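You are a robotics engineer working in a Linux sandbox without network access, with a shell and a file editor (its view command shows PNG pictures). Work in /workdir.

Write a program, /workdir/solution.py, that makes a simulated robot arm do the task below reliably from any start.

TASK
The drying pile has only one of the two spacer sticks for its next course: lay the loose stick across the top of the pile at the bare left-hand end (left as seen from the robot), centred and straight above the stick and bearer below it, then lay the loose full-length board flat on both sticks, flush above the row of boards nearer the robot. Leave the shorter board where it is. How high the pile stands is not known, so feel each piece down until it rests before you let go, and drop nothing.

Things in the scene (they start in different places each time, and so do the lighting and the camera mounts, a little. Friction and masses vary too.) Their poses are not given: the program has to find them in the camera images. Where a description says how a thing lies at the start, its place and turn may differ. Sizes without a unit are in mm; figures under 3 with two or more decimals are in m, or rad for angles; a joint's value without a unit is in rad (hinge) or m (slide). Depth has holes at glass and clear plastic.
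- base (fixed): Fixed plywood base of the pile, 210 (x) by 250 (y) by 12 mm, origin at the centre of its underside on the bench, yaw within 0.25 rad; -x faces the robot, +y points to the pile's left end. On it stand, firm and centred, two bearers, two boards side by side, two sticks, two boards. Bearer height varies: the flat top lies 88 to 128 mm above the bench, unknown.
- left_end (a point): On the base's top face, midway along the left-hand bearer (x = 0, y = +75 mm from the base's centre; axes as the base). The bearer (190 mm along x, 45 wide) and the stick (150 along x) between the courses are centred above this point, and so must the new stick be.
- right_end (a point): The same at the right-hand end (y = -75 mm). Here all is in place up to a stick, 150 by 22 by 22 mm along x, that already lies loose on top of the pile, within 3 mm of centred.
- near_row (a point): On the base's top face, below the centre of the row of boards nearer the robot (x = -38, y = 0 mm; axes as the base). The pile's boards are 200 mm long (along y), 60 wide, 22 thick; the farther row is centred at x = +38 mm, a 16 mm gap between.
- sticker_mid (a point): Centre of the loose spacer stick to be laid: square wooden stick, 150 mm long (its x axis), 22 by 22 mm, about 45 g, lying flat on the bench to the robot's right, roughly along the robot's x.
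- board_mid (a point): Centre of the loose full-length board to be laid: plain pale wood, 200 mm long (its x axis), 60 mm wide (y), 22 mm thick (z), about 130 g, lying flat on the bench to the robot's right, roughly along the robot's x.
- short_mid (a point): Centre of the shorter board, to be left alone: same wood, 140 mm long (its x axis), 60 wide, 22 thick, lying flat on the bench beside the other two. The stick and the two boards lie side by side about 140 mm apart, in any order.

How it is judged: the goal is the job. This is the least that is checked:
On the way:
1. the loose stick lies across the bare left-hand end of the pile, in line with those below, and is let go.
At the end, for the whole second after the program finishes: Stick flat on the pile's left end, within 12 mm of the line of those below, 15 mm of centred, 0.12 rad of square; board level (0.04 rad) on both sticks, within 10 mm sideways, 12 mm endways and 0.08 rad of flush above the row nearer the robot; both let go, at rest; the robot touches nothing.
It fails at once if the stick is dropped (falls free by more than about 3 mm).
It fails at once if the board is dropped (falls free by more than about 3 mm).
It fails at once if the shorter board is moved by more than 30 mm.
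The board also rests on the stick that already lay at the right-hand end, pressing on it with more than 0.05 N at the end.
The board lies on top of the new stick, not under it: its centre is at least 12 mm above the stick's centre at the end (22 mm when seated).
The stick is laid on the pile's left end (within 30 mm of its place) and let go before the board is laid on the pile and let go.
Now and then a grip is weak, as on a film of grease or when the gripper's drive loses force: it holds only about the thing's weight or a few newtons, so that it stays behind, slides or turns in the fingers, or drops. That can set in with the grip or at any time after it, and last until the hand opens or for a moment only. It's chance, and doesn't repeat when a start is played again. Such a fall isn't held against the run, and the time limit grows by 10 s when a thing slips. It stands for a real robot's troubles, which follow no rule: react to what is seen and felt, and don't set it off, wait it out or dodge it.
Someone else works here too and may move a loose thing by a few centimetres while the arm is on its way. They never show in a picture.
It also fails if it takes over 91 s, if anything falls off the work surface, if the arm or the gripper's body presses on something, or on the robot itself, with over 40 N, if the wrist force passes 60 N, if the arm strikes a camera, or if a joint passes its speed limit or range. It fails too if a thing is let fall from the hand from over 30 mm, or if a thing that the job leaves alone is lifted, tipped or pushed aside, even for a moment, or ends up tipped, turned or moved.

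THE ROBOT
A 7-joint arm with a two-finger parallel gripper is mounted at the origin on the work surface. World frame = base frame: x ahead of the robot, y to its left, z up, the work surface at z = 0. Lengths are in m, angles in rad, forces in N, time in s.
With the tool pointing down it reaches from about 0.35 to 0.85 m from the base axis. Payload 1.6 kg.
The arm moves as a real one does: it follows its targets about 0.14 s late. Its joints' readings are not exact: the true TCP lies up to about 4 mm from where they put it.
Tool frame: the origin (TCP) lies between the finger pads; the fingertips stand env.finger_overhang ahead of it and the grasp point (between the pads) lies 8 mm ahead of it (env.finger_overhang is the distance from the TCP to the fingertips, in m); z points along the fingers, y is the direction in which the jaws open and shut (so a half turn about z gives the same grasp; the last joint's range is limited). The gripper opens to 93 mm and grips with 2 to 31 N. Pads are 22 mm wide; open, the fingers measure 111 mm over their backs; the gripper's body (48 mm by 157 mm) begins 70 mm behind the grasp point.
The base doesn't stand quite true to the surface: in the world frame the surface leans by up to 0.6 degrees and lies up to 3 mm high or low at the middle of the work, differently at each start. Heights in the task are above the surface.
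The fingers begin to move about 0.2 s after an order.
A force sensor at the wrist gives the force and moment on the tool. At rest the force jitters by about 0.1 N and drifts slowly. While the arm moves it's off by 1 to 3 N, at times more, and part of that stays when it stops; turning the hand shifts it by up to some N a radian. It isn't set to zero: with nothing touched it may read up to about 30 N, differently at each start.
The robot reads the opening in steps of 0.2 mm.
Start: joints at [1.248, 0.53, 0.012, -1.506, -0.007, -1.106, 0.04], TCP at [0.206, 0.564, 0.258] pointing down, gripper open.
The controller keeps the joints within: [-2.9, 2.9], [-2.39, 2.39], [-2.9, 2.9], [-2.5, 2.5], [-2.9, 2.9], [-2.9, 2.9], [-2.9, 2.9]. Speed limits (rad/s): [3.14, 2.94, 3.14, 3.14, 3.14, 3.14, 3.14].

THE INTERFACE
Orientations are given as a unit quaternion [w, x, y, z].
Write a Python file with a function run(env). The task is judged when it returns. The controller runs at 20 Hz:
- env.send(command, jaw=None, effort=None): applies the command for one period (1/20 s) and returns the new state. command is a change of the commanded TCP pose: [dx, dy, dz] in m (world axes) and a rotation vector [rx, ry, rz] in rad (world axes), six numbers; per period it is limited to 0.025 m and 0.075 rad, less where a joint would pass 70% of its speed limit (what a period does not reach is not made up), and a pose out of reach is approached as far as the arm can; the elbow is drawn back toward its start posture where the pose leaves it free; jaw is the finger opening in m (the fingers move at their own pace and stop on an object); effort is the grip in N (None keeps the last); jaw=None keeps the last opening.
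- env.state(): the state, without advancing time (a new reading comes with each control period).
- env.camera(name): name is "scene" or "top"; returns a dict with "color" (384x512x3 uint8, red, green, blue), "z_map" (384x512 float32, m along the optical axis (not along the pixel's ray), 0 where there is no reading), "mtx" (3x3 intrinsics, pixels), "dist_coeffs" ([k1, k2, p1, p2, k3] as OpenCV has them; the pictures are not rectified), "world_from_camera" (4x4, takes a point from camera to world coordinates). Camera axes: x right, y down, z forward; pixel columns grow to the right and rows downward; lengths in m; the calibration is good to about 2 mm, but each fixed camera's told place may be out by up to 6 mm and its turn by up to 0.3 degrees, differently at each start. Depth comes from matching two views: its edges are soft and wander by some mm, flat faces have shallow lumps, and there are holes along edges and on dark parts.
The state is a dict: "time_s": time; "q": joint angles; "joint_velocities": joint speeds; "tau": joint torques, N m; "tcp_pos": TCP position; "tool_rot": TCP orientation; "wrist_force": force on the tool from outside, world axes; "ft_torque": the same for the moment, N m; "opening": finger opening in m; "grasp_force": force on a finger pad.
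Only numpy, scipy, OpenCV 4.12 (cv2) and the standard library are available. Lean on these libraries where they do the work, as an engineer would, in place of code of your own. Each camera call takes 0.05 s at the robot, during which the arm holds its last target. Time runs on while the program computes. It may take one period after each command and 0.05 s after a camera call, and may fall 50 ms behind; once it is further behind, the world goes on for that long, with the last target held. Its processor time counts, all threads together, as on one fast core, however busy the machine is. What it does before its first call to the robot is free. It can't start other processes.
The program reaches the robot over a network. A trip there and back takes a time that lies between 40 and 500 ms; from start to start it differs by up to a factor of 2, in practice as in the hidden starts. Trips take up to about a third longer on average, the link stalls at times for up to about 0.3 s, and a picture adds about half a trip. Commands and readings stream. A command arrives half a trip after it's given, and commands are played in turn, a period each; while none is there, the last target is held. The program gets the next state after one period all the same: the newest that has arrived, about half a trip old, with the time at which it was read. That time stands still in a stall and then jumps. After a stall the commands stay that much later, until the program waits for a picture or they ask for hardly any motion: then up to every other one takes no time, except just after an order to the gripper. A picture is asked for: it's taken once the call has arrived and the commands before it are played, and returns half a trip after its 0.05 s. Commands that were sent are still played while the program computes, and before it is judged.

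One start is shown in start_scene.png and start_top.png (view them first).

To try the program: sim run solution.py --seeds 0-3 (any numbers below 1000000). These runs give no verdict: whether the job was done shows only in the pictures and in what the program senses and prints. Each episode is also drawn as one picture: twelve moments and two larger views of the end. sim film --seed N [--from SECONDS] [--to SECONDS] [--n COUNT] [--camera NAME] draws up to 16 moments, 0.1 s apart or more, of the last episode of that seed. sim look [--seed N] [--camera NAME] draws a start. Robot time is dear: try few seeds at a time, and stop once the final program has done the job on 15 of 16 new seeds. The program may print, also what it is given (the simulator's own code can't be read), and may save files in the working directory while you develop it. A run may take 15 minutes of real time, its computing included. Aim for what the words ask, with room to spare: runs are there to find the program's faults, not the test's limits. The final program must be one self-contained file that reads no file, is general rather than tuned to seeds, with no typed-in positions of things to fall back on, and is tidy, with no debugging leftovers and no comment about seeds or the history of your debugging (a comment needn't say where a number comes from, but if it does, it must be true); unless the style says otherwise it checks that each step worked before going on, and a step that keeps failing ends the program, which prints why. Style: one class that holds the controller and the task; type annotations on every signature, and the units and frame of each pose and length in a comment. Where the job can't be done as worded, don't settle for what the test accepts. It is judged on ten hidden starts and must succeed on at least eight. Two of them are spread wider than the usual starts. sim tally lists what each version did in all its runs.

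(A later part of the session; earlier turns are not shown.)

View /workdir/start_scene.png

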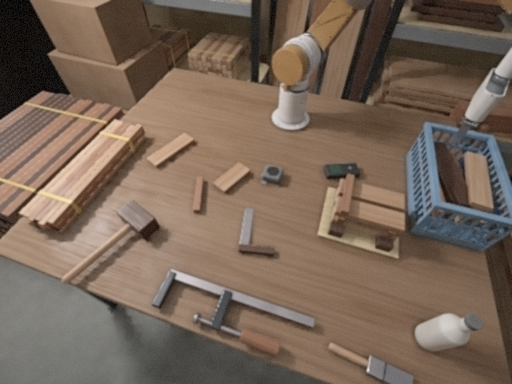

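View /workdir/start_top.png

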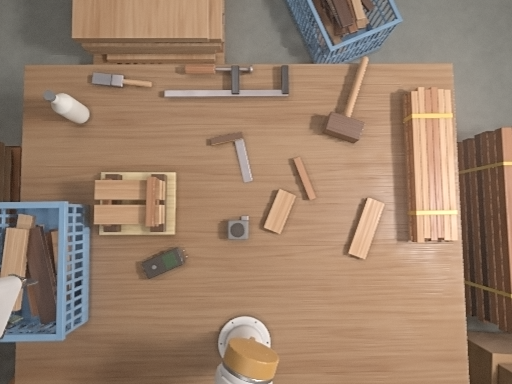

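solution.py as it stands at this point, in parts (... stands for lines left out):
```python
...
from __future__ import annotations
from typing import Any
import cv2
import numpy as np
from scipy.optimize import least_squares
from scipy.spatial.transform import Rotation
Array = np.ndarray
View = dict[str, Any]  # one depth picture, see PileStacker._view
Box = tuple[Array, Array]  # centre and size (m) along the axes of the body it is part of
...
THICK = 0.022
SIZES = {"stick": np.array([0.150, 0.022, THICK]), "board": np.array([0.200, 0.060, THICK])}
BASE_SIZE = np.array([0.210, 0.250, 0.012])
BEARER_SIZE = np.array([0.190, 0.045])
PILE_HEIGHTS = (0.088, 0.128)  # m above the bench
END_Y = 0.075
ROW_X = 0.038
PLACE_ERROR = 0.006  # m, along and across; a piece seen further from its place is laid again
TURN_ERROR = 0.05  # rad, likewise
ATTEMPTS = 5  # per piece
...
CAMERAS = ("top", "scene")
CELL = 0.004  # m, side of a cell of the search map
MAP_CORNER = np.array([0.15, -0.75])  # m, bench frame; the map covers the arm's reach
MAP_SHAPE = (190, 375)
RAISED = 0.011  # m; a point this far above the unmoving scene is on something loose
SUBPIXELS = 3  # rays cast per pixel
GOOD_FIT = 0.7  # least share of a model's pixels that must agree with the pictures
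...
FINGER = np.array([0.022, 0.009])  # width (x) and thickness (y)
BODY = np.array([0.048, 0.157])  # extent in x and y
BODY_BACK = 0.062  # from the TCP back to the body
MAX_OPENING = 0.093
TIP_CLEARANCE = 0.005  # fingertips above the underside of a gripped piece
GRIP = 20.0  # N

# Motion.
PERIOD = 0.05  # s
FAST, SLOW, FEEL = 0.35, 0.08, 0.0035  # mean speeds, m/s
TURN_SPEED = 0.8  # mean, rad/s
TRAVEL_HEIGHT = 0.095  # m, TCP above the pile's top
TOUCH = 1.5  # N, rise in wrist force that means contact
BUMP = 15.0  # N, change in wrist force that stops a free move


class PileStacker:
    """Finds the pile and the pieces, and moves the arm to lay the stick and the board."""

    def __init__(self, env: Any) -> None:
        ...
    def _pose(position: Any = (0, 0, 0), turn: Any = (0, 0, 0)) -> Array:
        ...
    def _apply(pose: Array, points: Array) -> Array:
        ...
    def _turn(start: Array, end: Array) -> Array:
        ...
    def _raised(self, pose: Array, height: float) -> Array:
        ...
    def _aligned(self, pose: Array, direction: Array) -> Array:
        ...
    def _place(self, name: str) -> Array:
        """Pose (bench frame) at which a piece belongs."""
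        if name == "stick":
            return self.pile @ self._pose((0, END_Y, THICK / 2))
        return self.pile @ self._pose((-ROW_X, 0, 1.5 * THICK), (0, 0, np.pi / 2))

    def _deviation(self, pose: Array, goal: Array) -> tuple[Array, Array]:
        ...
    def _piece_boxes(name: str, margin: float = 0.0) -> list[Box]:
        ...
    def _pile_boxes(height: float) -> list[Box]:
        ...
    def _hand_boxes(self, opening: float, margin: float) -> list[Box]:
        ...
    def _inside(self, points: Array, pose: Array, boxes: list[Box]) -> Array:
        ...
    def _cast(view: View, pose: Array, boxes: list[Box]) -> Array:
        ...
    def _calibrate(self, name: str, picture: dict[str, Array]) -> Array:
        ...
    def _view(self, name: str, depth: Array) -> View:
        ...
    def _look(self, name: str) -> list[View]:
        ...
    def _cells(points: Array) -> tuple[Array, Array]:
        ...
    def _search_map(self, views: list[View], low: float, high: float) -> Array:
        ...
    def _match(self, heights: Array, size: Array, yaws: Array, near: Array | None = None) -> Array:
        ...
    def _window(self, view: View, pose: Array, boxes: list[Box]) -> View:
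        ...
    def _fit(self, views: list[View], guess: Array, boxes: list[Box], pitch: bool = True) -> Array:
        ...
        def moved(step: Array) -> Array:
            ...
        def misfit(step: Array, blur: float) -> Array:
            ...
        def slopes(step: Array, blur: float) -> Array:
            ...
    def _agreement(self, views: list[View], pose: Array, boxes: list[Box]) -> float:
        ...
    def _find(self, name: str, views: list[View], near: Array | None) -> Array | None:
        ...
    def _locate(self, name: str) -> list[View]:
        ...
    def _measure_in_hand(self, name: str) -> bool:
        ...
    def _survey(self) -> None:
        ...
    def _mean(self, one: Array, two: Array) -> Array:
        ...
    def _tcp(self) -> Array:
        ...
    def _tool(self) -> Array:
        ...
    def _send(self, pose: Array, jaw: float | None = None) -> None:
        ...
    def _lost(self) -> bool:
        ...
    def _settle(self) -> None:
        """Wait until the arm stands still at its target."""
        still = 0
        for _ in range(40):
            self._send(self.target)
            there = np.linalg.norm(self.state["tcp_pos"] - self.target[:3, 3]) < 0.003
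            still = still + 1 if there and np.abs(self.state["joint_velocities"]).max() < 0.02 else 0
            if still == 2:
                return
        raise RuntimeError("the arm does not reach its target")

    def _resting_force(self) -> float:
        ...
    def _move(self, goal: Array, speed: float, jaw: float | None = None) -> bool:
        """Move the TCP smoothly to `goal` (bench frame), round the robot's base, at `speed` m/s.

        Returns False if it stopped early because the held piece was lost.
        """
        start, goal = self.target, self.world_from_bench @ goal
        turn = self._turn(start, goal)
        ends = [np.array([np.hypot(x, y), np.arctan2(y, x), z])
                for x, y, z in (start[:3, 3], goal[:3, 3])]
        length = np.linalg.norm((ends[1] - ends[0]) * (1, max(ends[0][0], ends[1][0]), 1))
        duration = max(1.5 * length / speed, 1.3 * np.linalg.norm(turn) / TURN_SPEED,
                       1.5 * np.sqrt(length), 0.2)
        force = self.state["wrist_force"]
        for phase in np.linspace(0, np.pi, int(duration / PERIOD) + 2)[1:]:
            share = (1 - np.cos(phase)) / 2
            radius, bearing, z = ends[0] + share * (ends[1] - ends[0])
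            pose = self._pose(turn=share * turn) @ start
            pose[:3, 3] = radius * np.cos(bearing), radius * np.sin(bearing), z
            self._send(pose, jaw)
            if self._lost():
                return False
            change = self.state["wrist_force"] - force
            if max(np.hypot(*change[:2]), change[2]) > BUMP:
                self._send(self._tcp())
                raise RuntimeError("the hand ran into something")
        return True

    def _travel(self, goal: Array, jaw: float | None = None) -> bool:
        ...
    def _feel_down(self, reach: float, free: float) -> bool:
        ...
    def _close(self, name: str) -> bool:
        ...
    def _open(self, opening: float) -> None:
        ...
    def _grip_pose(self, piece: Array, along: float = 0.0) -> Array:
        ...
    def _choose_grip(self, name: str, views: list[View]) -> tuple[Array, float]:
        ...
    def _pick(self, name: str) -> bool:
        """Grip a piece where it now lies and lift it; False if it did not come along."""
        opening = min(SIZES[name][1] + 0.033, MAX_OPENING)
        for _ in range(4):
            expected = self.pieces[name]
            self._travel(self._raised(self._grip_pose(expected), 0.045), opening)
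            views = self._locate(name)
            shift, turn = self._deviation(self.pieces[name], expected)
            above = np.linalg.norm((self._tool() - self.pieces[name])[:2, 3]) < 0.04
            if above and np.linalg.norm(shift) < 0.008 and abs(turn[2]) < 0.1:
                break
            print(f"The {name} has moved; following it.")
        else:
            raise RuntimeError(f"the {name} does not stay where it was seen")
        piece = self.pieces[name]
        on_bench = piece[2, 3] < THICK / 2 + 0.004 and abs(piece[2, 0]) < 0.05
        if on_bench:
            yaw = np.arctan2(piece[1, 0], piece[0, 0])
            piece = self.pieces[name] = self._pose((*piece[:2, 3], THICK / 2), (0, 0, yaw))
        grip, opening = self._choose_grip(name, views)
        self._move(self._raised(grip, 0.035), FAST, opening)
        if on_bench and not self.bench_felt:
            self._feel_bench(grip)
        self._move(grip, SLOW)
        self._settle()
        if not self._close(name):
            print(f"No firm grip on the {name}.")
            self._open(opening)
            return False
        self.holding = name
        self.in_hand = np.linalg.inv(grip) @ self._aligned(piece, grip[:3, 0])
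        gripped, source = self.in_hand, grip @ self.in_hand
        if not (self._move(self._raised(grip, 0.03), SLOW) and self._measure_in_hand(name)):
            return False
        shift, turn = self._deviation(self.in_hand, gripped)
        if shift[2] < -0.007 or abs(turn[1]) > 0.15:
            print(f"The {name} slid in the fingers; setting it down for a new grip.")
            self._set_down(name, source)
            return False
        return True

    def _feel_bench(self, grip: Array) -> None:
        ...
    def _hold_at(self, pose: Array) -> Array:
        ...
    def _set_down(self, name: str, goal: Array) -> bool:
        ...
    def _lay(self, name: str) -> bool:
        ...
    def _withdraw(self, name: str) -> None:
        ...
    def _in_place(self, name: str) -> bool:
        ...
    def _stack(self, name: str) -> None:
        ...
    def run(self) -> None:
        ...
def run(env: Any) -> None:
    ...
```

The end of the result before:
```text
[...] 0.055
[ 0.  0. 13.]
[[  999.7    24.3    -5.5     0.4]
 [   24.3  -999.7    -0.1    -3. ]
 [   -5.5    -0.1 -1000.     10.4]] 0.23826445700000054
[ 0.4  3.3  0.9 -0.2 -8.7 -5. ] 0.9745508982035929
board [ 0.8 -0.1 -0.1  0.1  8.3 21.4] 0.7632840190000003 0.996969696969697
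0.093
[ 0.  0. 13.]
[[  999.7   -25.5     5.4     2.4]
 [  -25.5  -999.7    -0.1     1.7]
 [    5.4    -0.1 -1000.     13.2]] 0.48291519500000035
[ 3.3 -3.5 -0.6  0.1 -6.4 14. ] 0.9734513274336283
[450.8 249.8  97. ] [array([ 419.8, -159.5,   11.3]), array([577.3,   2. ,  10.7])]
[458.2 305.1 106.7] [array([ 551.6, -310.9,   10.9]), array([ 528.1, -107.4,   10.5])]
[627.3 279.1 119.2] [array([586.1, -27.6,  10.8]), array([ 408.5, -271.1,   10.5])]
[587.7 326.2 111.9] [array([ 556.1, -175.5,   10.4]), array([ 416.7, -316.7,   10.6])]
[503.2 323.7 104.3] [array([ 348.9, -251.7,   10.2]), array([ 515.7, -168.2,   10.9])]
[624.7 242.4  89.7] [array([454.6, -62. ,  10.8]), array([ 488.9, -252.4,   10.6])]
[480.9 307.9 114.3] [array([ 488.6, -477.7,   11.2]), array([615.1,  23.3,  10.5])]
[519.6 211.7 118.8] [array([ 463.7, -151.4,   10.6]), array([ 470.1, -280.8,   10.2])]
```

```bash
cd /workdir; python3 - <<'E'
s=open('solution.py').read()
def rep(a,b):
    global s
    assert s.count(a)==1,a
    s=s.replace(a,b)
rep('''        turn = self._turn(start, goal)
        ends = [np.array([np.hypot(x, y), np.arctan2(y, x), z])
                for x, y, z in (start[:3, 3], goal[:3, 3])]
        length = np.linalg.norm((ends[1] - ends[0]) * (1, max(ends[0][0], ends[1][0]), 1))
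        duration = max(1.5 * length / speed, 1.3 * np.linalg.norm(turn) / TURN_SPEED,
                       1.5 * np.sqrt(length), 0.2)
''','''        first, last = (np.array([np.hypot(x, y), np.arctan2(y, x), z])  # radius, bearing, height
                       for x, y, z in (start[:3, 3], goal[:3, 3]))
        swing = last[1] - first[1]
        twist = self._turn(start, self._pose(turn=(0, 0, -swing)) @ goal)  # left for the wrist to do
        length = np.linalg.norm((last - first) * (1, max(first[0], last[0]), 1))
        angle = max(np.linalg.norm(twist), np.linalg.norm(twist + (0, 0, swing)))
        duration = max(length / speed, angle / TURN_SPEED, np.sqrt(length / ACCELERATION), 0.2)
''')
rep('''ends[0] + share * (ends[1] - ends[0])
            pose = self._pose(turn=share * turn) @ start
''','''first + share * (last - first)
            pose = self._pose(turn=(0, 0, share * swing)) @ self._pose(turn=share * twist) @ start
''')
rep("FAST, SLOW, FEEL = 0.35, 0.08, 0.0035  # mean speeds, m/s\n","FAST, SLOW, FEEL = 0.27, 0.06, 0.0035  # mean speeds, m/s\n")
rep("TURN_SPEED = 0.8  # mean, rad/s\n","TURN_SPEED = 0.8  # mean, rad/s\nACCELERATION = 0.35  # m/s^2; no move has a greater length over its duration squared\n")
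rep('''        """Pose (bench frame) at which a piece belongs."""
        if name == "stick":
            return self.pile @ self._pose((0, END_Y, THICK / 2))
        return self.pile @ self._pose((-ROW_X, 0, 1.5 * THICK), (0, 0, np.pi / 2))
''','''        """Pose (bench frame) at which a piece belongs, with x pointing away from the robot."""
        places = {"stick": self._pose((0, END_Y, THICK / 2)),
                  "board": self._pose((-ROW_X, 0, 1.5 * THICK), (0, 0, np.pi / 2))}
        return self._aligned(self.pile @ places[name], self.pile[:3, 3])
''')
rep("        on_bench = piece[2, 3] < THICK / 2 + 0.004 and abs(piece[2, 0]) < 0.05\n","        on_bench = piece[2, 3] < THICK / 2 + 0.004\n")
open('solution.py','w').write(s)
E
cat solution.py dev_tail.py > dev.py; sim run dev.py --seeds 1-4
```

```text
seed 1: ran (8.78 s, 0.78 s of it while the program computed)
  peaks (forces smoothed over 0.04 s; joint_speed as a share of its limit): {'wrist_N': 1.21, 'joint_speed': 0.25}
  printed:
    Stopped: the arm does not reach its target.
    key 414455
seed 2: ran (9.32 s, 0.64 s of it while the program computed)
  peaks (forces smoothed over 0.04 s; joint_speed as a share of its limit): {'wrist_N': 1.17, 'joint_speed': 0.3}; upsets: ['sticker was moved 19 mm at 5.6 s']
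  printed:
    Stopped: the arm does not reach its target.
    key 413818
seed 3: ran (9.7 s, 0.53 s of it while the program computed)
  peaks (forces smoothed over 0.04 s; joint_speed as a share of its limit): {'wrist_N': 1.28, 'joint_speed': 0.24}; upsets: ['sticker was moved 25 mm at 4.7 s']
  printed:
    Stopped: the arm does not reach its target.
    key 417009
seed 4: ran (9.1 s, 0.46 s of it while the program computed)
  peaks (forces smoothed over 0.04 s; joint_speed as a share of its limit): {'wrist_N': 1.2, 'joint_speed': 0.28}
  printed:
    Stopped: the arm does not reach its target.
    key 412651
seed 1 drawn, picture: /workdir/pics/film_13_1.png
seed 2 drawn, picture: /workdir/pics/film_13_2.png
seed 3 drawn, picture: /workdir/pics/film_13_3.png
seed 4 drawn, picture: /workdir/pics/film_13_4.png
4 run
```

```bash
cd /workdir; cat > an3.py <<'E'
import pickle,sys,numpy as np
np.set_printoptions(linewidth=250,precision=2,suppress=True)
log,pics=pickle.load(open('data/r%s.pkl'%sys.argv[1],'rb'))
cmd=pics[0][3][:3,3]+np.cumsum([l[0][:3] for l in log],0);f0=log[0][3]['wrist_force']
for i,(c,j,e,s) in enumerate(log):
  if float(sys.argv[2])<=s['time_s']<=float(sys.argv[3]) and i%int(sys.argv[4])==0: print('%.2f'%s['time_s'],cmd[i]*1e3,(s['tcp_pos']-cmd[i])*1e3,'v%.3f'%np.abs(s['joint_velocities']).max(),s['wrist_force']-f0,'%.1f %.1f'%(s['opening']*1e3,s['grasp_force']),s['q'])
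E
python3 an3.py 414455 0 99 5; python3 an3.py 412651 7 99 5
```

```text
1.47 [205.47 563.43 256.86] [0. 0. 0.] v0.001 [0. 0. 0.] 93.2 0.0 [ 1.25  0.53  0.01 -1.51 -0.01 -1.11  0.04]
1.72 [206.02 563.22 256.85] [-0.54  0.21  0.01] v0.001 [-0.05 -0.11  0.03] 93.2 0.0 [ 1.25  0.53  0.01 -1.51 -0.01 -1.11  0.04]
1.97 [224.76 555.76 256.71] [-19.29   7.67   0.14] v0.003 [-0.17 -0.08 -0.03] 93.2 0.0 [ 1.25  0.53  0.01 -1.51 -0.01 -1.11  0.04]
2.22 [267.81 535.73 256.39] [-53.22  24.02   0.63] v0.139 [ 0.26  0.18 -0.86] 65.8 0.0 [ 1.23  0.53  0.01 -1.51 -0.   -1.11  0.03]
2.47 [329.01 499.5  255.9 ] [-78.61  45.06   1.46] v0.292 [-0.25 -0.46 -0.11] 55.0 0.0 [ 1.18  0.53 -0.01 -1.5   0.   -1.11  0.01]
2.72 [399.07 444.15 255.28] [-93.23  70.54   1.46] v0.424 [ 0.02 -1.29  0.92] 55.0 0.0 [ 1.09  0.54 -0.03 -1.5   0.02 -1.11 -0.03]
2.97 [467.14 370.02 254.59] [-93.49  96.65   1.59] v0.533 [-1.74  0.07  0.05] 55.0 0.0 [ 0.97  0.54 -0.06 -1.5   0.04 -1.11 -0.08]
3.22 [523.51 282.19 253.87] [-79.89 117.05   1.63] v0.603 [ 0.71  0.34 -1.35] 55.0 0.0 [ 0.83  0.55 -0.09 -1.49  0.06 -1.11 -0.13]
3.47 [562.4  189.8  253.17] [-57.26 125.75   1.6 ] v0.630 [-0.6   0.15  0.32] 55.0 0.0 [ 0.67  0.55 -0.13 -1.49  0.08 -1.11 -0.19]
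3.72 [583.39 103.72 252.56] [-32.64 119.81   1.5 ] v0.610 [-0.03 -0.13 -0.15] 55.0 0.0 [ 0.52  0.56 -0.15 -1.49  0.09 -1.11 -0.25]
3.97 [590.75  33.75 252.07] [-12.79  99.97   1.34] v0.544 [-1.57  0.16 -3.23] 55.0 0.0 [ 0.37  0.56 -0.17 -1.49  0.11 -1.11 -0.3 ]
4.22 [591.03 -13.11 251.74] [-1.44 69.75  1.19] v0.438 [-0.35 -1.21  0.13] 55.0 0.0 [ 0.25  0.57 -0.19 -1.49  0.11 -1.11 -0.34]
4.47 [590.02 -32.98 251.61] [ 2.01 33.41  1.32] v0.299 [-0.67 -0.14 -0.23] 55.0 0.0 [ 0.15  0.57 -0.19 -1.49  0.12 -1.11 -0.37]
4.72 [589.73 -33.44 220.73] [ 0.83  4.72 31.2 ] v0.130 [-0.66 -0.84 -0.14] 55.0 0.0 [ 0.1   0.56 -0.18 -1.49  0.11 -1.11 -0.38]
4.97 [588.99 -33.11 129.47] [  2.61   0.42 113.2 ] v0.388 [-1.33 -1.35  1.48] 55.0 0.0 [ 0.08  0.57 -0.17 -1.51  0.11 -1.08 -0.37]
5.22 [588.49 -32.89  67.05] [  2.26   0.56 100.83] v0.776 [-1.    0.6  -0.31] 55.0 0.0 [ 0.07  0.65 -0.15 -1.59  0.12 -0.92 -0.38]
5.47 [588.47 -32.88  65.01] [-1.05  1.02 17.92] v0.410 [-1.33 -0.25 -1.02] 55.0 0.0 [ 0.06  0.76 -0.12 -1.65  0.13 -0.75 -0.39]
5.72 [588.47 -32.88  65.01] [0.18 0.59 1.02] v0.041 [-1.38 -0.19 -0.59] 55.0 0.0 [ 0.05  0.78 -0.11 -1.66  0.12 -0.71 -0.39]
5.97 [588.47 -32.88  65.01] [0.81 0.4  2.18] v0.033 [-1.5  -0.17 -0.19] 55.0 0.0 [ 0.04  0.78 -0.1  -1.66  0.11 -0.71 -0.38]
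6.22 [588.47 -32.88  65.01] [0.35 0.25 1.13] v0.031 [-1.15 -0.04  0.11] 55.0 0.0 [ 0.04  0.78 -0.09 -1.67  0.11 -0.71 -0.37]
6.47 [588.47 -32.88  65.01] [0.01 0.23 0.25] v0.028 [-1.13 -0.08 -0.18] 55.0 0.0 [ 0.03  0.78 -0.09 -1.67  0.1  -0.71 -0.37]
6.72 [588.47 -32.88  65.01] [0.13 0.23 0.57] v0.026 [-1.17 -0.38  0.  ] 55.0 0.0 [ 0.03  0.77 -0.08 -1.67  0.09 -0.71 -0.36]
6.97 [588.47 -32.88  65.01] [0.15 0.24 0.66] v0.023 [-0.98 -0.22  0.13] 55.0 0.0 [ 0.03  0.77 -0.07 -1.67  0.09 -0.71 -0.36]
7.22 [588.47 -32.88  65.01] [0.15 0.24 0.67] v0.022 [-1.03  0.09  0.09] 55.0 0.0 [ 0.02  0.77 -0.07 -1.67  0.08 -0.71 -0.35]
7.17 [ 465.07 -150.87   70.72] [ 0.07 -0.    0.03] v0.028 [0.26 0.89 0.19] 55.0 0.0 [-0.16  0.66 -0.15 -1.94  0.17 -0.56 -0.29]
7.42 [ 465.07 -150.87   70.72] [0.08 0.   0.03] v0.026 [0.24 0.69 0.21] 55.0 0.0 [-0.17  0.66 -0.14 -1.94  0.16 -0.56 -0.29]
```

```bash
cd /workdir; cat > ed.py <<'E'
s=open('solution.py').read()
def rep(a,b):
    global s
    assert s.count(a)==1,a
    s=s.replace(a,b)
    open('solution.py','w').write(s)
E
python3 - <<'E'
from ed import *
rep('''        """Wait until the arm stands still at its target."""
        still = 0
        for _ in range(40):
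            self._send(self.target)
            there = np.linalg.norm(self.state["tcp_pos"] - self.target[:3, 3]) < 0.003
            still = still + 1 if there and np.abs(self.state["joint_velocities"]).max() < 0.02 else 0
            if still == 2:
''','''        """Wait until the TCP stands still at its target."""
        still = 0
        for _ in range(60):
            before = self.state
            self._send(self.target)
            if self.state["time_s"] == before["time_s"]:
                continue
            there = (np.linalg.norm(self.state["tcp_pos"] - self.target[:3, 3]) < 0.003
                     and np.linalg.norm(self._turn(self._tcp(), self.target)) < 0.02)
            calm = np.linalg.norm(self.state["tcp_pos"] - before["tcp_pos"]) < 0.0004
            still = still + 1 if there and calm else 0
            if still == 3:
''')
E
cat solution.py dev_tail.py > dev.py; sim run dev.py --seeds 2-4
```

```text
seed 2: ran (49.65 s, 2.06 s of it while the program computed)
  peaks (forces smoothed over 0.04 s; joint_speed as a share of its limit): {'wrist_N': 14.12, 'joint_speed': 0.32}; upsets: ['sticker was moved 19 mm at 5.8 s']
  printed:
      7.5 loc stick q0.97 moved [17.3 -8.4  0.5] [ 0.1 -0.3  6.7]
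    The stick has moved; following it.
      9.1 loc stick q0.96 moved [ 1.1 -0.2 -0.2] [ 0.5 -1.6  9.5]
      13.4 feel True 7.4mm F6.2
      16.6 hand True q1.00 [ 2.  -5.8 10.3] [-2.  31.3]
      20.5 hand True q0.86 [-1.5 -6.1 11.1] [ 7.2 -3.9]
      22.7 hand True q0.94 [-2.2 -6.4 11.6] [19.7 -4.2]
      25.6 feel True 4.0mm F6.6
      26.5 hand True q0.95 [-1.2 -7.  12.2] [10.4 -6. ]
      29.0 loc stick q0.96 moved [-0.1 -1.2  0.3] [-0.1 16.3 16.9] PLACE [ 0.9 -0.6 -0.3] [-0.  10.4  6.5]
    The stick is in place.
      32.7 loc board q0.99 moved [-0.2  0.2 -0.2] [-0.  -3.6  5.4]
      36.5 hand True q0.97 [-1.2 -5.2 13.8] [-12.3   3.7]
      40.1 hand True q0.96 [ 1.8  3.2 11.1] [-4.2 -5.2]
      42.1 hand True q0.97 [ 1.6  2.8 11.8] [-9.2 -9. ]
      44.8 feel True 3.5mm F0.4
      45.7 hand True q0.97 [ 0.7  2.8 11.8] [-4.4 -4.7]
      48.3 loc board q0.98 moved [ 0.4 -0.1 -0.2] [0.  0.1 4.5] PLACE [-0.5 -0.1  0.3] [ 0.  -4.7  8.9]
    The board is in place.
    key 413818
seed 3: ran (53.31 s, 2.38 s of it while the program computed)
  peaks (forces smoothed over 0.04 s; joint_speed as a share of its limit): {'wrist_N': 9.7, 'joint_speed': 0.25}; upsets: ['sticker was moved 25 mm at 5.2 s']
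  printed:
      8.3 loc stick q0.99 moved [-10.4  23.7  -1.9] [  1.2 -30.4  15.4]
    The stick has moved; following it.
      10.1 loc stick q0.99 moved [ 0.4 -1.1  1.7] [-1.6 44.4 11.6]
      15.0 feel True 9.4mm F6.3
      18.2 hand True q0.98 [ 0.5  0.7 13.8] [ -0.6 -16.8]
      22.8 hand True q0.90 [-1.9 -0.5 13.6] [27.2 25.4]
      25.0 hand True q0.97 [-0.8 -2.  15.8] [23.7  6.3]
      28.1 feel True 4.7mm F7.3
      28.9 hand True q0.98 [-2.3 -1.2 14.2] [4.5 7.3]
      31.5 loc stick q0.97 moved [-0.1  0.1 -1.3] [ -0.  -13.5 -10.8] PLACE [-1.6 -0.7 -0.4] [ -0.1  -6.3 -15.3]
    The stick is in place.
      35.9 loc board q0.99 moved [-0.1  0.3 -0.4] [0.  6.  4.4]
      39.7 hand True q0.98 [-0.1  0.6 13.9] [-6.1  5.2]
      43.5 hand True q0.95 [-3.3  2.3 14.8] [-3.5  7.5]
      45.3 hand True q0.95 [-3.7  2.3 15.5] [2.8 3.4]
      48.5 feel True 5.0mm F1.2
      49.4 hand True q0.96 [-3.3  2.8 14. ] [ 5.2 -2.5]
      51.9 loc board q0.97 moved [ 1.2  0.5 -1. ] [0.5 9.5 6.1] PLACE [ 1.6  0.1 -0.5] [0.5 7.  0.8]
    The board is in place.
    key 417009
seed 4: ran (50.84 s, 2.38 s of it while the program computed)
  peaks (forces smoothed over 0.04 s; joint_speed as a share of its limit): {'wrist_N': 18.12, 'joint_speed': 0.28}
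  printed:
      7.7 loc stick q1.00 moved [-0.2 -0.2  0.4] [ 0.  22.5 -8.7]
      11.8 feel True 6.8mm F12.7
      15.3 hand True q0.98 [ 0.  -2.9 11.5] [30.5 60.4]
      19.2 hand True q0.87 [ 3.3 -3.3 13.3] [ 21.6 -49.9]
      21.5 hand True q0.94 [ 1.6 -2.1 12.4] [ 20.2 -29.5]
      23.8 feel True 2.2mm F4.5
      24.8 hand True q0.96 [ 2.1 -3.1 13.4] [ 25.  -41.8]
      27.4 loc stick q0.96 moved [ 0.1 -2.  -0.3] [-0.1  6.1 19.2] PLACE [ 0.6 -1.   0.5] [-0.1 -6.2 -5.8]
    The stick is in place.
      32.3 loc board q1.00 moved [-0.1 -0.4  0.9] [ 0.  -0.5 -3.3]
      36.3 hand True q0.96 [-0.6  0.2 14.2] [-10.9 -11.2]
      40.5 hand True q0.95 [ 3.6 -0.6 12. ] [-2.1 -2.8]
      42.6 hand True q0.96 [ 3.9 -1.1 12.8] [ 4.4 -4.9]
      45.7 feel True 4.9mm F5.7
      46.7 hand True q0.97 [ 3.5 -0.5 12.3] [5.3 2.9]
      49.4 loc board q0.97 moved [ 0.2 -0.2  0. ] [ 0.  -0.6  7.9] PLACE [-0.2 -0.8 -0.4] [0.  2.3 2.7]
    The board is in place.
    key 412651
seed 2 drawn, picture: /workdir/pics/film_16_2.png
seed 3 drawn, picture: /workdir/pics/film_16_3.png
seed 4 drawn, picture: /workdir/pics/film_16_4.png
3 run
```

View /workdir/pics/film_16_4.png

```bash
cd /workdir; python3 an3.py 413818 43.5 46.6 1 | cut -c1-110; echo; python3 an3.py 412651 22 25.6 1 | cut -c1-110;echo; python3 an3.py 412651 10.8 14 2 | cut -c1-110
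```

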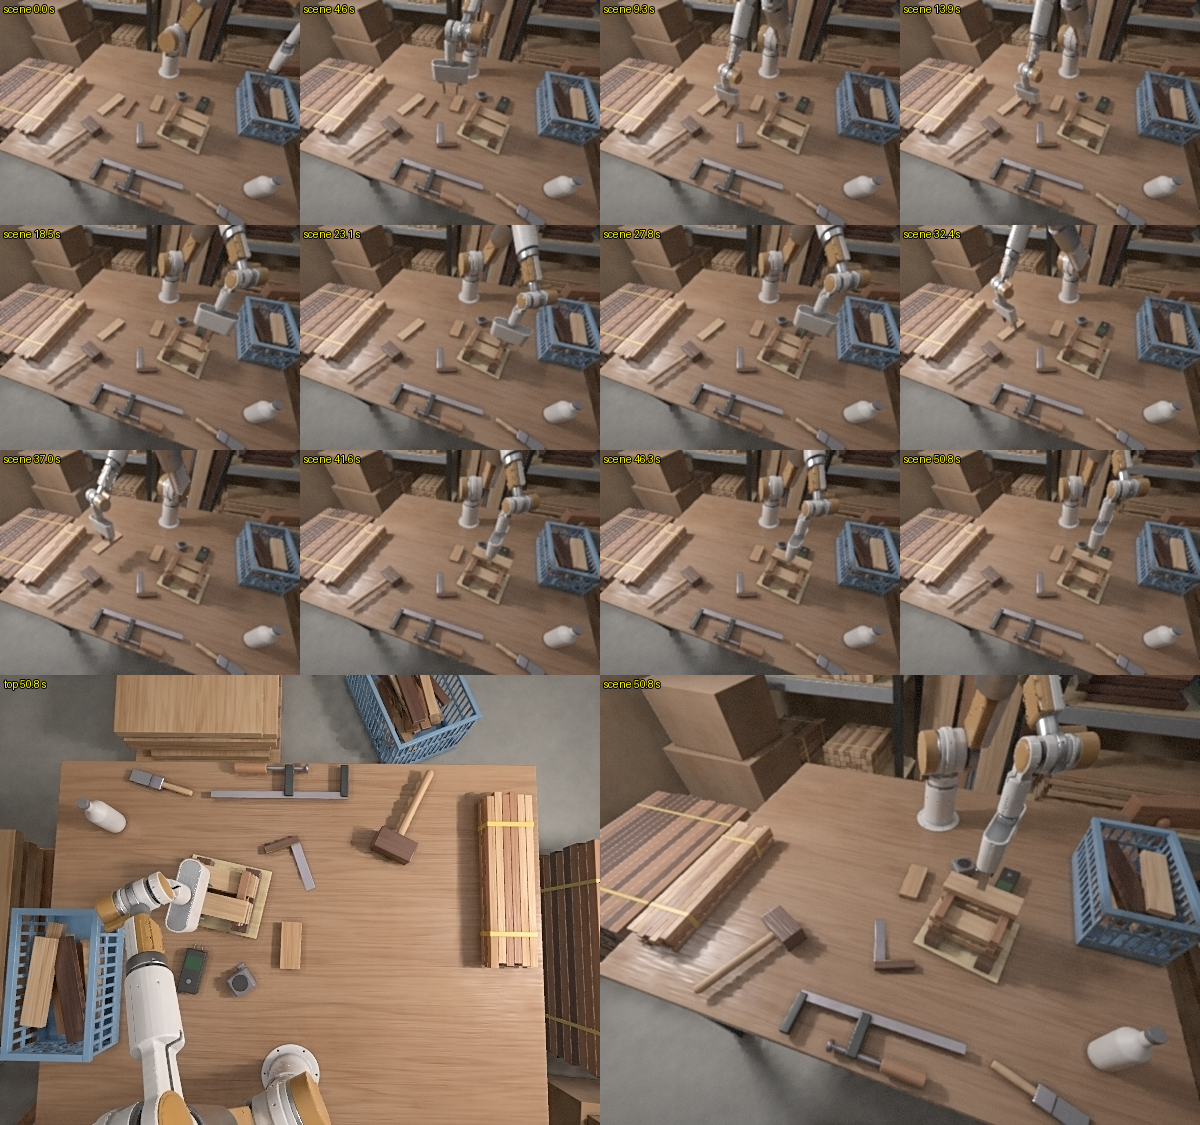

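```text
43.51 [405.86 256.47 148.82] [-0.02  0.12  1.78] v0.036 [ 0.19  0.05 -1.58] 59.9 20.0 [ 0.59  0.47  0.02 -1.97
43.56 [405.86 256.47 148.65] [-0.03  0.11  1.75] v0.036 [ 0.02 -0.03 -1.65] 59.9 20.0 [ 0.59  0.47  0.02 -1.97
43.61 [405.86 256.47 148.47] [0.01 0.14 1.74] v0.036 [ 0.29  0.08 -1.69] 59.9 20.0 [ 0.59  0.47  0.02 -1.97 -0
43.66 [405.86 256.47 148.3 ] [0.04 0.16 1.75] v0.034 [ 0.13  0.08 -1.44] 59.9 20.0 [ 0.59  0.47  0.01 -1.97  0
43.71 [405.86 256.47 148.12] [0.06 0.18 1.75] v0.034 [ 0.11  0.2  -1.52] 59.9 20.0 [ 0.59  0.47  0.01 -1.97  0
43.76 [405.86 256.47 147.95] [0.08 0.19 1.76] v0.033 [ 0.23  0.02 -1.65] 59.9 20.0 [ 0.6   0.47  0.01 -1.97  0
43.81 [405.86 256.47 147.77] [0.09 0.2  1.77] v0.033 [ 0.46  0.21 -1.66] 59.9 20.0 [ 0.6   0.47  0.01 -1.97  0
43.86 [405.86 256.47 147.6 ] [0.1  0.21 1.77] v0.032 [ 0.34  0.1  -1.86] 59.9 20.0 [ 0.6   0.47  0.01 -1.97  0
43.91 [405.86 256.47 147.42] [0.11 0.21 1.78] v0.031 [ 0.29  0.08 -1.78] 59.9 20.0 [ 0.6   0.47  0.01 -1.97  0
43.96 [405.86 256.47 147.25] [0.12 0.22 1.78] v0.031 [ 0.24 -0.02 -1.94] 59.9 20.0 [ 0.6   0.47  0.   -1.97  0
44.01 [405.86 256.47 147.07] [0.12 0.22 1.78] v0.030 [ 0.21 -0.18 -1.79] 59.9 20.0 [ 0.6   0.47  0.   -1.97  0
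44.06 [405.86 256.47 146.9 ] [0.13 0.22 1.78] v0.030 [ 0.08  0.14 -1.61] 59.9 20.0 [ 0.6   0.47  0.   -1.97  0
44.11 [405.86 256.47 146.72] [0.13 0.23 1.78] v0.030 [ 0.36  0.18 -1.66] 59.9 20.0 [ 0.6   0.47 -0.   -1.97  0
44.16 [405.86 256.47 146.55] [0.13 0.22 1.78] v0.029 [ 0.25 -0.01 -1.91] 59.9 20.0 [ 0.6   0.48 -0.   -1.97  0
44.21 [405.86 256.47 146.37] [0.13 0.23 1.78] v0.028 [ 0.17 -0.12 -1.98] 59.9 20.0 [ 0.61  0.48 -0.   -1.97  0
44.26 [405.86 256.47 146.2 ] [0.14 0.23 1.78] v0.028 [ 0.23  0.15 -1.85] 59.9 20.0 [ 0.61  0.48 -0.   -1.97  0
44.31 [405.86 256.47 146.02] [0.14 0.23 1.78] v0.027 [ 0.05  0.01 -1.77] 59.9 20.0 [ 0.61  0.48 -0.01 -1.97  0
44.36 [405.86 256.47 145.85] [0.14 0.23 1.78] v0.026 [ 0.15  0.13 -1.61] 59.9 20.0 [ 0.61  0.48 -0.01 -1.97  0
44.41 [405.86 256.47 145.67] [0.15 0.24 1.86] v0.027 [-0.72 -0.11  2.4 ] 59.9 20.0 [ 0.61  0.48 -0.01 -1.97  0
44.46 [405.86 256.47 147.03] [0.16 0.25 0.48] v0.028 [-1.67 -0.57  4.34] 59.9 20.0 [ 0.61  0.48 -0.01 -1.97  0
44.51 [405.86 256.47 147.03] [0.16 0.25 0.48] v0.026 [-1.49 -0.34  5.29] 59.9 20.0 [ 0.61  0.48 -0.01 -1.97  0
44.56 [405.86 256.47 147.03] [0.16 0.25 0.46] v0.025 [-2.26 -0.83  7.47] 59.9 20.0 [ 0.61  0.48 -0.01 -1.97  0
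44.61 [405.86 256.47 147.03] [0.16 0.26 0.44] v0.026 [-2.68 -1.17 10.02] 59.9 20.0 [ 0.61  0.48 -0.01 -1.97  0
44.66 [405.86 256.47 147.03] [0.17 0.26 0.44] v0.025 [-3.3  -0.93 10.83] 59.9 20.0 [ 0.61  0.48 -0.02 -1.97  0
44.71 [405.86 256.47 147.03] [0.19 0.27 0.49] v0.023 [-1.76 -0.5   4.75] 59.9 20.0 [ 0.62  0.48 -0.02 -1.97  0
44.76 [405.86 256.47 147.03] [0.23 0.3  0.55] v0.022 [ 0.07  0.08 -0.59] 59.9 20.0 [ 0.62  0.48 -0.02 -1.97  0
44.81 [405.86 256.47 147.03] [0.23 0.31 0.56] v0.022 [-0.08  0.07 -1.23] 59.9 20.0 [ 0.62  0.48 -0.02 -1.97  0
44.86 [405.86 256.47 147.03] [0.24 0.32 0.55] v0.023 [-0.37 -0.17 -0.6 ] 59.9 20.0 [ 0.62  0.48 -0.02 -1.96  0
44.91 [405.86 256.47 147.03] [0.26 0.32 0.55] v0.022 [-0.29 -0.13 -0.65] 59.9 20.0 [ 0.62  0.48 -0.02 -1.96  0
44.96 [405.86 256.47 147.03] [0.26 0.31 0.55] v0.021 [-0.21  0.18 -1.01] 59.9 20.0 [ 0.62  0.48 -0.02 -1.96  0
45.74 [405.86 256.47 147.03] [0.11 0.22 0.61] v0.001 [ 0.28 -0.03 -1.78] 59.9 20.0 [ 0.62  0.48 -0.03 -1.96  0
45.79 [405.86 256.47 147.03] [0.11 0.22 0.61] v0.001 [ 0.2   0.13 -1.68] 59.9 20.0 [ 0.62  0.48 -0.03 -1.96  0
45.84 [405.86 256.47 147.03] [0.11 0.22 0.6 ] v0.001 [ 0.2   0.2  -1.67] 59.9 20.0 [ 0.62  0.48 -0.03 -1.96  0
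45.89 [405.86 256.47 147.03] [0.11 0.21 0.61] v0.001 [ 0.29 -0.01 -1.93] 59.9 20.0 [ 0.62  0.48 -0.03 -1.96  0
45.94 [405.86 256.47 147.03] [0.11 0.22 0.61] v0.001 [ 0.13  0.17 -1.71] 59.9 20.0 [ 0.62  0.48 -0.03 -1.96  0
45.99 [405.86 256.47 147.03] [0.12 0.26 0.64] v0.008 [ 0.19  0.03 -1.62] 59.9 20.0 [ 0.62  0.48 -0.03 -1.96  0
46.04 [405.86 256.47 147.03] [0.15 0.28 0.69] v0.015 [ 0.04 -0.08 -1.83] 59.9 20.0 [ 0.62  0.48 -0.03 -1.96  0
46.09 [405.86 256.47 147.03] [0.18 0.27 0.77] v0.020 [-0.1  -0.12 -0.37] 60.2 0.0 [ 0.63  0.48 -0.03 -1.96  0.
46.14 [405.86 256.47 147.03] [0.33 0.28 0.9 ] v0.021 [ 0.09 -0.1  -0.12] 68.1 0.0 [ 0.63  0.48 -0.03 -1.96  0.
46.19 [405.86 256.47 147.03] [0.45 0.33 0.99] v0.019 [ 0.15  0.1  -0.03] 74.6 0.0 [ 0.63  0.48 -0.03 -1.96  0.
46.24 [405.86 256.47 147.03] [0.45 0.34 1.  ] v0.017 [ 0.15 -0.05 -0.29] 76.8 0.0 [ 0.63  0.48 -0.03 -1.96  0.
46.29 [405.85 256.44 149.14] [ 0.39  0.35 -1.17] v0.017 [ 0.1  -0.01 -0.22] 77.5 0.0 [ 0.63  0.48 -0.03 -1.96 
46.34 [405.83 256.38 155.22] [ 0.33  0.39 -7.32] v0.016 [ 0.11  0.06 -0.46] 77.8 0.0 [ 0.63  0.48 -0.03 -1.96 
46.39 [405.79 256.29 164.53] [  0.31   0.46 -16.7 ] v0.016 [ 0.11 -0.03 -0.  ] 78.0 0.0 [ 0.63  0.48 -0.04 -1.
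46.44 [405.75 256.18 175.95] [  0.32   0.56 -28.17] v0.017 [-0.17 -0.06 -0.09] 78.0 0.0 [ 0.63  0.48 -0.04 -1.
46.49 [405.7  256.05 188.11] [  0.33   0.66 -40.34] v0.016 [ 0.15  0.15 -0.03] 78.0 0.0 [ 0.63  0.48 -0.04 -1.
46.54 [405.65 255.94 199.53] [  0.13   0.6  -51.51] v0.085 [ 0.04  0.35 -0.93] 78.0 0.0 [ 0.63  0.48 -0.04 -1.
46.59 [405.62 255.85 208.84] [ -0.41   0.3  -59.33] v0.208 [ 0.04 -0.73 -1.49] 78.0 0.0 [ 0.63  0.48 -0.04 -1.

22.02 [534.61 283.92 150.97] [-0.03 -0.43  2.06] v0.097 [ 0.4   1.94 -0.34] 21.9 20.0 [ 0.5   0.66  0.02 -1.57
22.07 [534.61 283.92 150.97] [-0.4  -0.47  0.48] v0.050 [ 0.24  1.02 -0.29] 21.9 20.0 [ 0.5   0.67  0.02 -1.57
22.12 [534.61 283.92 150.97] [-0.43 -0.28 -0.25] v0.027 [ 0.18  1.05 -0.68] 21.9 20.0 [ 0.5   0.67  0.02 -1.58
22.18 [534.61 283.92 150.97] [-0.25 -0.05 -0.35] v0.014 [ 0.42  1.07 -0.52] 21.9 20.0 [ 0.5   0.67  0.02 -1.58
22.23 [534.61 283.92 150.97] [-0.12  0.01 -0.35] v0.005 [ 0.45  1.22 -0.42] 21.9 20.0 [ 0.5   0.67  0.02 -1.58
22.27 [534.61 283.92 150.97] [-0.06  0.02 -0.35] v0.003 [ 0.23  1.13 -0.6 ] 21.9 20.0 [ 0.5   0.67  0.02 -1.58
22.32 [534.61 283.92 150.97] [-0.02  0.02 -0.35] v0.002 [ 0.24  1.16 -0.31] 21.9 20.0 [ 0.5   0.67  0.02 -1.58
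22.38 [534.61 283.92 150.97] [ 0.01  0.02 -0.35] v0.002 [ 0.25  0.98 -0.11] 21.9 20.0 [ 0.5   0.67  0.02 -1.58
22.43 [534.61 283.92 150.97] [ 0.02  0.01 -0.34] v0.002 [ 0.34  1.06 -0.41] 21.9 20.0 [ 0.5   0.67  0.02 -1.58
22.48 [534.61 283.92 150.97] [ 0.04  0.   -0.31] v0.002 [ 0.26  1.2  -0.48] 21.9 20.0 [ 0.5   0.67  0.02 -1.58
22.52 [534.61 283.92 150.8 ] [ 0.06  0.   -0.07] v0.002 [ 0.24  1.2  -0.44] 21.9 20.0 [ 0.5   0.67  0.02 -1.58
22.57 [534.61 283.92 150.62] [0.08 0.01 0.18] v0.003 [ 0.31  1.12 -0.3 ] 21.9 20.0 [ 0.5   0.67  0.02 -1.58  0
22.62 [534.61 283.92 150.45] [0.1  0.01 0.44] v0.002 [ 0.21  1.21 -0.13] 21.9 20.0 [ 0.5   0.67  0.02 -1.58  0
22.68 [534.61 283.92 150.27] [0.12 0.   0.68] v0.002 [ 0.35  1.06 -0.37] 21.9 20.0 [ 0.5   0.67  0.02 -1.58  0
22.73 [534.61 283.92 150.1 ] [0.13 0.   0.9 ] v0.001 [ 0.29  1.13 -0.2 ] 21.9 20.0 [ 0.5   0.67  0.02 -1.58  0
22.77 [534.61 283.92 149.92] [ 0.15 -0.    1.11] v0.003 [ 0.27  1.32 -0.2 ] 21.9 20.0 [ 0.5   0.67  0.02 -1.58
22.82 [534.61 283.92 149.75] [0.2  0.01 1.28] v0.006 [-0.08  1.04 -0.45] 21.9 20.0 [ 0.5   0.67  0.02 -1.58  0
22.88 [534.61 283.92 149.57] [0.23 0.02 1.43] v0.005 [ 0.3   0.97 -0.44] 21.9 20.0 [ 0.5   0.67  0.02 -1.58  0
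22.93 [534.61 283.92 149.4 ] [0.23 0.   1.55] v0.007 [ 0.26  0.82 -0.42] 21.9 20.0 [ 0.5   0.67  0.02 -1.58  0
22.98 [534.61 283.92 149.22] [ 0.21 -0.02  1.66] v0.007 [ 0.33  0.97 -0.35] 21.9 20.0 [ 0.5   0.67  0.02 -1.58
23.02 [534.61 283.92 149.05] [ 0.21 -0.02  1.77] v0.007 [ 0.5   1.28 -0.4 ] 21.9 20.0 [ 0.5   0.67  0.02 -1.58
23.07 [534.61 283.92 148.87] [ 0.22 -0.02  1.88] v0.007 [ 0.04  1.06 -0.34] 21.9 20.0 [ 0.5   0.67  0.02 -1.58
23.12 [534.61 283.92 148.7 ] [ 0.22 -0.03  1.92] v0.006 [ 0.34  1.23 -0.47] 21.9 20.0 [ 0.5   0.67  0.02 -1.58
23.18 [534.61 283.92 148.52] [ 0.22 -0.04  1.86] v0.008 [ 0.36  1.07 -0.41] 21.9 20.0 [ 0.5   0.67  0.02 -1.58
23.23 [534.61 283.92 148.35] [ 0.17 -0.01  1.74] v0.009 [ 0.32  1.16 -0.22] 21.9 20.0 [ 0.5   0.67  0.02 -1.58
23.27 [534.61 283.92 148.17] [0.1  0.05 1.6 ] v0.008 [ 0.37  1.13 -0.27] 21.9 20.0 [ 0.5   0.67  0.02 -1.58  0
23.32 [534.61 283.92 148.  ] [0.03 0.13 1.47] v0.007 [ 0.16  1.23 -0.35] 21.9 20.0 [ 0.5   0.67  0.02 -1.58  0
23.38 [534.61 283.92 147.82] [0.03 0.15 1.44] v0.005 [-0.29  0.9   1.32] 21.9 20.0 [ 0.5   0.67  0.02 -1.58  0
23.43 [534.61 283.92 148.76] [0.1  0.2  0.41] v0.007 [-0.27  0.91  1.94] 21.9 20.0 [ 0.5   0.67  0.02 -1.58  0
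23.48 [534.61 283.92 148.76] [0.19 0.25 0.35] v0.007 [-0.53  0.79  2.44] 21.9 20.0 [ 0.5   0.67  0.02 -1.58  0
23.52 [534.61 283.92 148.76] [0.27 0.3  0.28] v0.008 [-0.64  1.    2.78] 21.9 20.0 [ 0.5   0.67  0.02 -1.58  0
23.57 [534.61 283.92 148.76] [0.34 0.33 0.18] v0.008 [-0.55  0.84  3.31] 21.9 20.0 [ 0.5   0.67  0.02 -1.58  0
23.62 [534.61 283.92 148.76] [0.38 0.35 0.05] v0.004 [-0.88  1.04  4.47] 21.9 20.0 [ 0.5   0.67  0.02 -1.58  0
23.68 [534.61 283.92 148.76] [ 0.36  0.33 -0.08] v0.003 [-0.92  1.11  4.19] 21.9 20.0 [ 0.5   0.67  0.02 -1.58
23.73 [534.61 283.92 148.76] [ 0.36  0.34 -0.09] v0.002 [-0.84  1.09  4.24] 21.9 20.0 [ 0.5   0.67  0.02 -1.58
23.77 [534.61 283.92 148.76] [ 0.36  0.34 -0.1 ] v0.003 [-1.11  1.27  4.22] 21.9 20.0 [ 0.5   0.67  0.02 -1.58
23.82 [534.61 283.92 148.76] [ 0.36  0.32 -0.1 ] v0.002 [-0.75  1.39  4.1 ] 21.9 20.0 [ 0.5   0.67  0.02 -1.58
23.88 [534.61 283.92 148.76] [ 0.35  0.31 -0.1 ] v0.002 [-0.44  1.47  4.11] 21.9 20.0 [ 0.5   0.67  0.02 -1.58
23.93 [534.61 283.92 148.76] [ 0.35  0.3  -0.1 ] v0.002 [-0.32  1.7   4.  ] 21.9 20.0 [ 0.5   0.67  0.02 -1.58
24.81 [534.61 283.92 148.76] [ 0.19 -0.11  0.  ] v0.001 [1.09 1.54 3.33] 21.9 20.0 [ 0.5   0.67  0.02 -1.58  0
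24.86 [534.61 283.92 148.76] [ 0.18 -0.13  0.01] v0.002 [0.96 1.44 3.16] 21.9 20.0 [ 0.5   0.67  0.02 -1.58  0
24.91 [534.61 283.92 148.76] [ 0.17 -0.13  0.01] v0.001 [1.01 1.51 3.09] 21.9 20.0 [ 0.5   0.67  0.02 -1.58  0
24.96 [534.61 283.92 148.76] [ 0.17 -0.14  0.01] v0.001 [1.06 1.49 2.93] 21.9 20.0 [ 0.5   0.67  0.02 -1.58  0
25.01 [534.61 283.92 148.76] [ 0.17 -0.14  0.02] v0.002 [1.08 1.61 3.06] 21.9 20.0 [ 0.5   0.67  0.02 -1.58  0
25.06 [534.61 283.92 148.76] [ 0.17 -0.14  0.02] v0.001 [0.99 1.53 3.11] 21.9 20.0 [ 0.5   0.67  0.02 -1.58  0
25.11 [534.61 283.92 148.76] [ 0.17 -0.14  0.02] v0.001 [1.15 1.42 3.05] 21.9 20.0 [ 0.5   0.67  0.02 -1.58  0
25.16 [534.61 283.92 148.76] [ 0.17 -0.14  0.03] v0.000 [1.09 1.59 2.94] 21.9 20.0 [ 0.5   0.67  0.02 -1.58  0
25.21 [534.61 283.92 148.76] [-0.12 -0.29 -0.1 ] v0.030 [0.59 1.72 0.1 ] 24.0 0.0 [ 0.5   0.67  0.02 -1.58  0.
25.26 [534.61 283.92 148.76] [-0.77 -0.68 -0.38] v0.019 [-0.12  1.2  -0.31] 33.1 0.0 [ 0.5   0.67  0.02 -1.58 
25.31 [534.61 283.92 148.76] [-1.05 -0.86 -0.56] v0.006 [-0.03  1.12 -0.04] 37.5 0.0 [ 0.5   0.67  0.02 -1.58 
25.36 [534.63 283.92 150.87] [-1.12 -0.91 -2.71] v0.003 [-0.02  1.03  0.07] 39.2 0.0 [ 0.5   0.67  0.02 -1.58 
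25.41 [534.67 283.93 156.95] [-1.16 -0.93 -8.78] v0.001 [0.09 1.08 0.1 ] 39.7 0.0 [ 0.5   0.67  0.02 -1.58  0.
25.46 [534.74 283.94 166.26] [ -1.23  -0.94 -18.1 ] v0.001 [ 0.18  1.08 -0.01] 39.8 0.0 [ 0.5   0.67  0.02 -1.
25.51 [534.83 283.95 177.69] [ -1.31  -0.96 -29.52] v0.001 [ 0.11  1.01 -0.07] 40.0 0.0 [ 0.5   0.67  0.02 -1.
25.56 [534.92 283.97 189.84] [ -1.41  -0.97 -41.67] v0.001 [ 0.09  0.95 -0.04] 40.0 0.0 [ 0.5   0.67  0.02 -1.

10.82 [ 464.5  -151.13   25.53] [ 0.08 -0.    1.26] v0.013 [ 0.13  0.88 -0.14] 55.0 0.0 [-0.2   0.73 -0.1  -1.
10.93 [ 464.5  -151.13   25.18] [0.08 0.   1.26] v0.012 [ 0.18  1.07 -0.15] 55.0 0.0 [-0.2   0.74 -0.1  -1.97 
11.03 [ 464.5  -151.13   24.83] [ 0.08 -0.01  1.26] v0.013 [0.12 1.22 0.1 ] 55.0 0.0 [-0.2   0.74 -0.1  -1.97 
11.12 [ 464.5  -151.13   24.48] [ 0.08 -0.    1.26] v0.010 [0.19 0.97 0.12] 55.0 0.0 [-0.2   0.74 -0.1  -1.97 
11.22 [ 464.5  -151.13   24.13] [ 0.08 -0.    1.26] v0.010 [0.03 1.08 0.15] 55.0 0.0 [-0.2   0.74 -0.09 -1.97 
11.32 [ 464.5  -151.13   23.78] [ 0.08 -0.    1.26] v0.011 [ 0.05  1.06 -0.12] 55.0 0.0 [-0.2   0.74 -0.09 -1.
11.43 [ 464.5  -151.13   23.43] [ 0.09 -0.02  1.37] v0.010 [-0.43  2.1   5.7 ] 55.0 2.8 [-0.2   0.74 -0.09 -1.
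11.53 [ 464.5  -151.13   24.3 ] [ 0.09 -0.02  0.47] v0.010 [-1.19  2.8   9.53] 55.0 4.8 [-0.21  0.74 -0.09 -1.
11.62 [ 464.5  -151.13   24.3 ] [ 0.1  -0.03  0.43] v0.010 [-1.94  3.47 14.31] 55.0 7.1 [-0.21  0.74 -0.09 -1.
11.72 [ 464.5  -151.13   24.3 ] [ 0.1  -0.03  0.39] v0.010 [-2.47  4.24 18.43] 55.0 9.2 [-0.21  0.74 -0.09 -1.
11.82 [ 464.5  -151.13   24.3 ] [ 0.1  -0.03  0.44] v0.012 [-1.66  3.19 12.86] 55.0 6.4 [-0.21  0.74 -0.09 -1.
11.93 [ 464.49 -151.14   26.2 ] [ 0.11 -0.03 -1.46] v0.010 [-1.77  3.31 13.63] 55.0 6.6 [-0.21  0.74 -0.09 -1.
12.03 [ 464.47 -151.14   29.28] [ 0.13 -0.02 -4.54] v0.009 [-1.53  3.11 12.73] 55.0 6.4 [-0.21  0.74 -0.09 -1.
12.12 [ 464.47 -151.14   29.8 ] [ 0.13 -0.03 -5.06] v0.010 [-1.49  3.22 11.84] 55.0 5.9 [-0.21  0.74 -0.09 -1.
12.22 [ 464.47 -151.14   29.8 ] [ 0.12 -0.01 -4.8 ] v0.018 [ 0.12  1.05 -0.31] 55.0 0.0 [-0.21  0.74 -0.09 -1.
12.32 [ 464.47 -151.14   29.8 ] [-0.3   0.17 -2.97] v0.053 [0.16 1.48 0.48] 55.0 0.0 [-0.21  0.73 -0.09 -1.97 
12.43 [ 464.47 -151.14   29.8 ] [ 0.05  0.1  -0.63] v0.033 [0.03 1.09 0.01] 55.0 0.0 [-0.21  0.73 -0.09 -1.97 
12.53 [ 464.47 -151.14   29.8 ] [ 0.17 -0.03  0.15] v0.010 [0.35 0.95 0.04] 55.0 0.0 [-0.21  0.73 -0.09 -1.97 
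12.62 [ 464.47 -151.14   29.8 ] [ 0.1  -0.13  0.15] v0.009 [0.14 1.12 0.02] 55.0 0.0 [-0.21  0.73 -0.09 -1.97 
12.72 [ 464.47 -151.14   29.8 ] [ 0.17 -0.08  0.1 ] v0.008 [0.21 1.26 0.01] 55.0 0.0 [-0.21  0.73 -0.09 -1.97 
12.82 [ 464.47 -151.14   29.8 ] [ 0.23 -0.05  0.06] v0.007 [ 0.2   1.12 -0.05] 55.0 0.0 [-0.21  0.73 -0.09 -1.
12.93 [ 464.47 -151.14   29.8 ] [ 0.14 -0.04  0.  ] v0.007 [ 0.02  1.1  -0.  ] 55.0 0.0 [-0.21  0.73 -0.09 -1.
13.03 [ 464.47 -151.14   29.8 ] [ 0.01  0.   -0.07] v0.007 [0.14 1.07 0.13] 55.0 0.0 [-0.21  0.73 -0.09 -1.97 
13.12 [ 464.47 -151.14   29.8 ] [-0.05  0.03 -0.13] v0.006 [ 0.39  1.01 -0.15] 42.9 0.0 [-0.21  0.73 -0.09 -1.
13.22 [ 464.47 -151.14   29.8 ] [-0.09  0.03 -0.14] v0.005 [ 0.23  1.09 -0.14] 21.9 20.0 [-0.21  0.73 -0.08 -1
13.32 [ 464.47 -151.14   29.8 ] [-0.12  0.08 -0.11] v0.007 [ 0.06  1.11 -0.3 ] 21.9 20.0 [-0.21  0.73 -0.08 -1
13.43 [ 464.47 -151.14   30.41] [-0.12  0.08 -0.67] v0.006 [ 0.33  1.31 -0.4 ] 21.9 20.0 [-0.21  0.73 -0.08 -1
13.53 [ 464.51 -151.13   34.98] [-0.06  0.03 -5.18] v0.006 [ 0.2   1.08 -0.29] 21.9 20.0 [-0.21  0.73 -0.08 -1
13.62 [ 464.56 -151.12   42.67] [ -0.08   0.01 -12.85] v0.006 [ 0.24  1.27 -0.48] 21.9 20.0 [-0.21  0.72 -0.08
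13.72 [ 464.63 -151.11   51.03] [ -0.05  -0.04 -20.99] v0.015 [ 0.14  1.06 -0.46] 21.9 20.0 [-0.21  0.72 -0.08
13.82 [ 464.67 -151.1    57.42] [ -0.75   0.23 -25.23] v0.105 [ 0.47  0.69 -0.75] 21.9 20.0 [-0.21  0.72 -0.08
13.93 [ 464.69 -151.1    59.8 ] [ -1.4    0.42 -21.74] v0.161 [-0.09  1.07 -0.67] 21.9 20.0 [-0.21  0.71 -0.08
```

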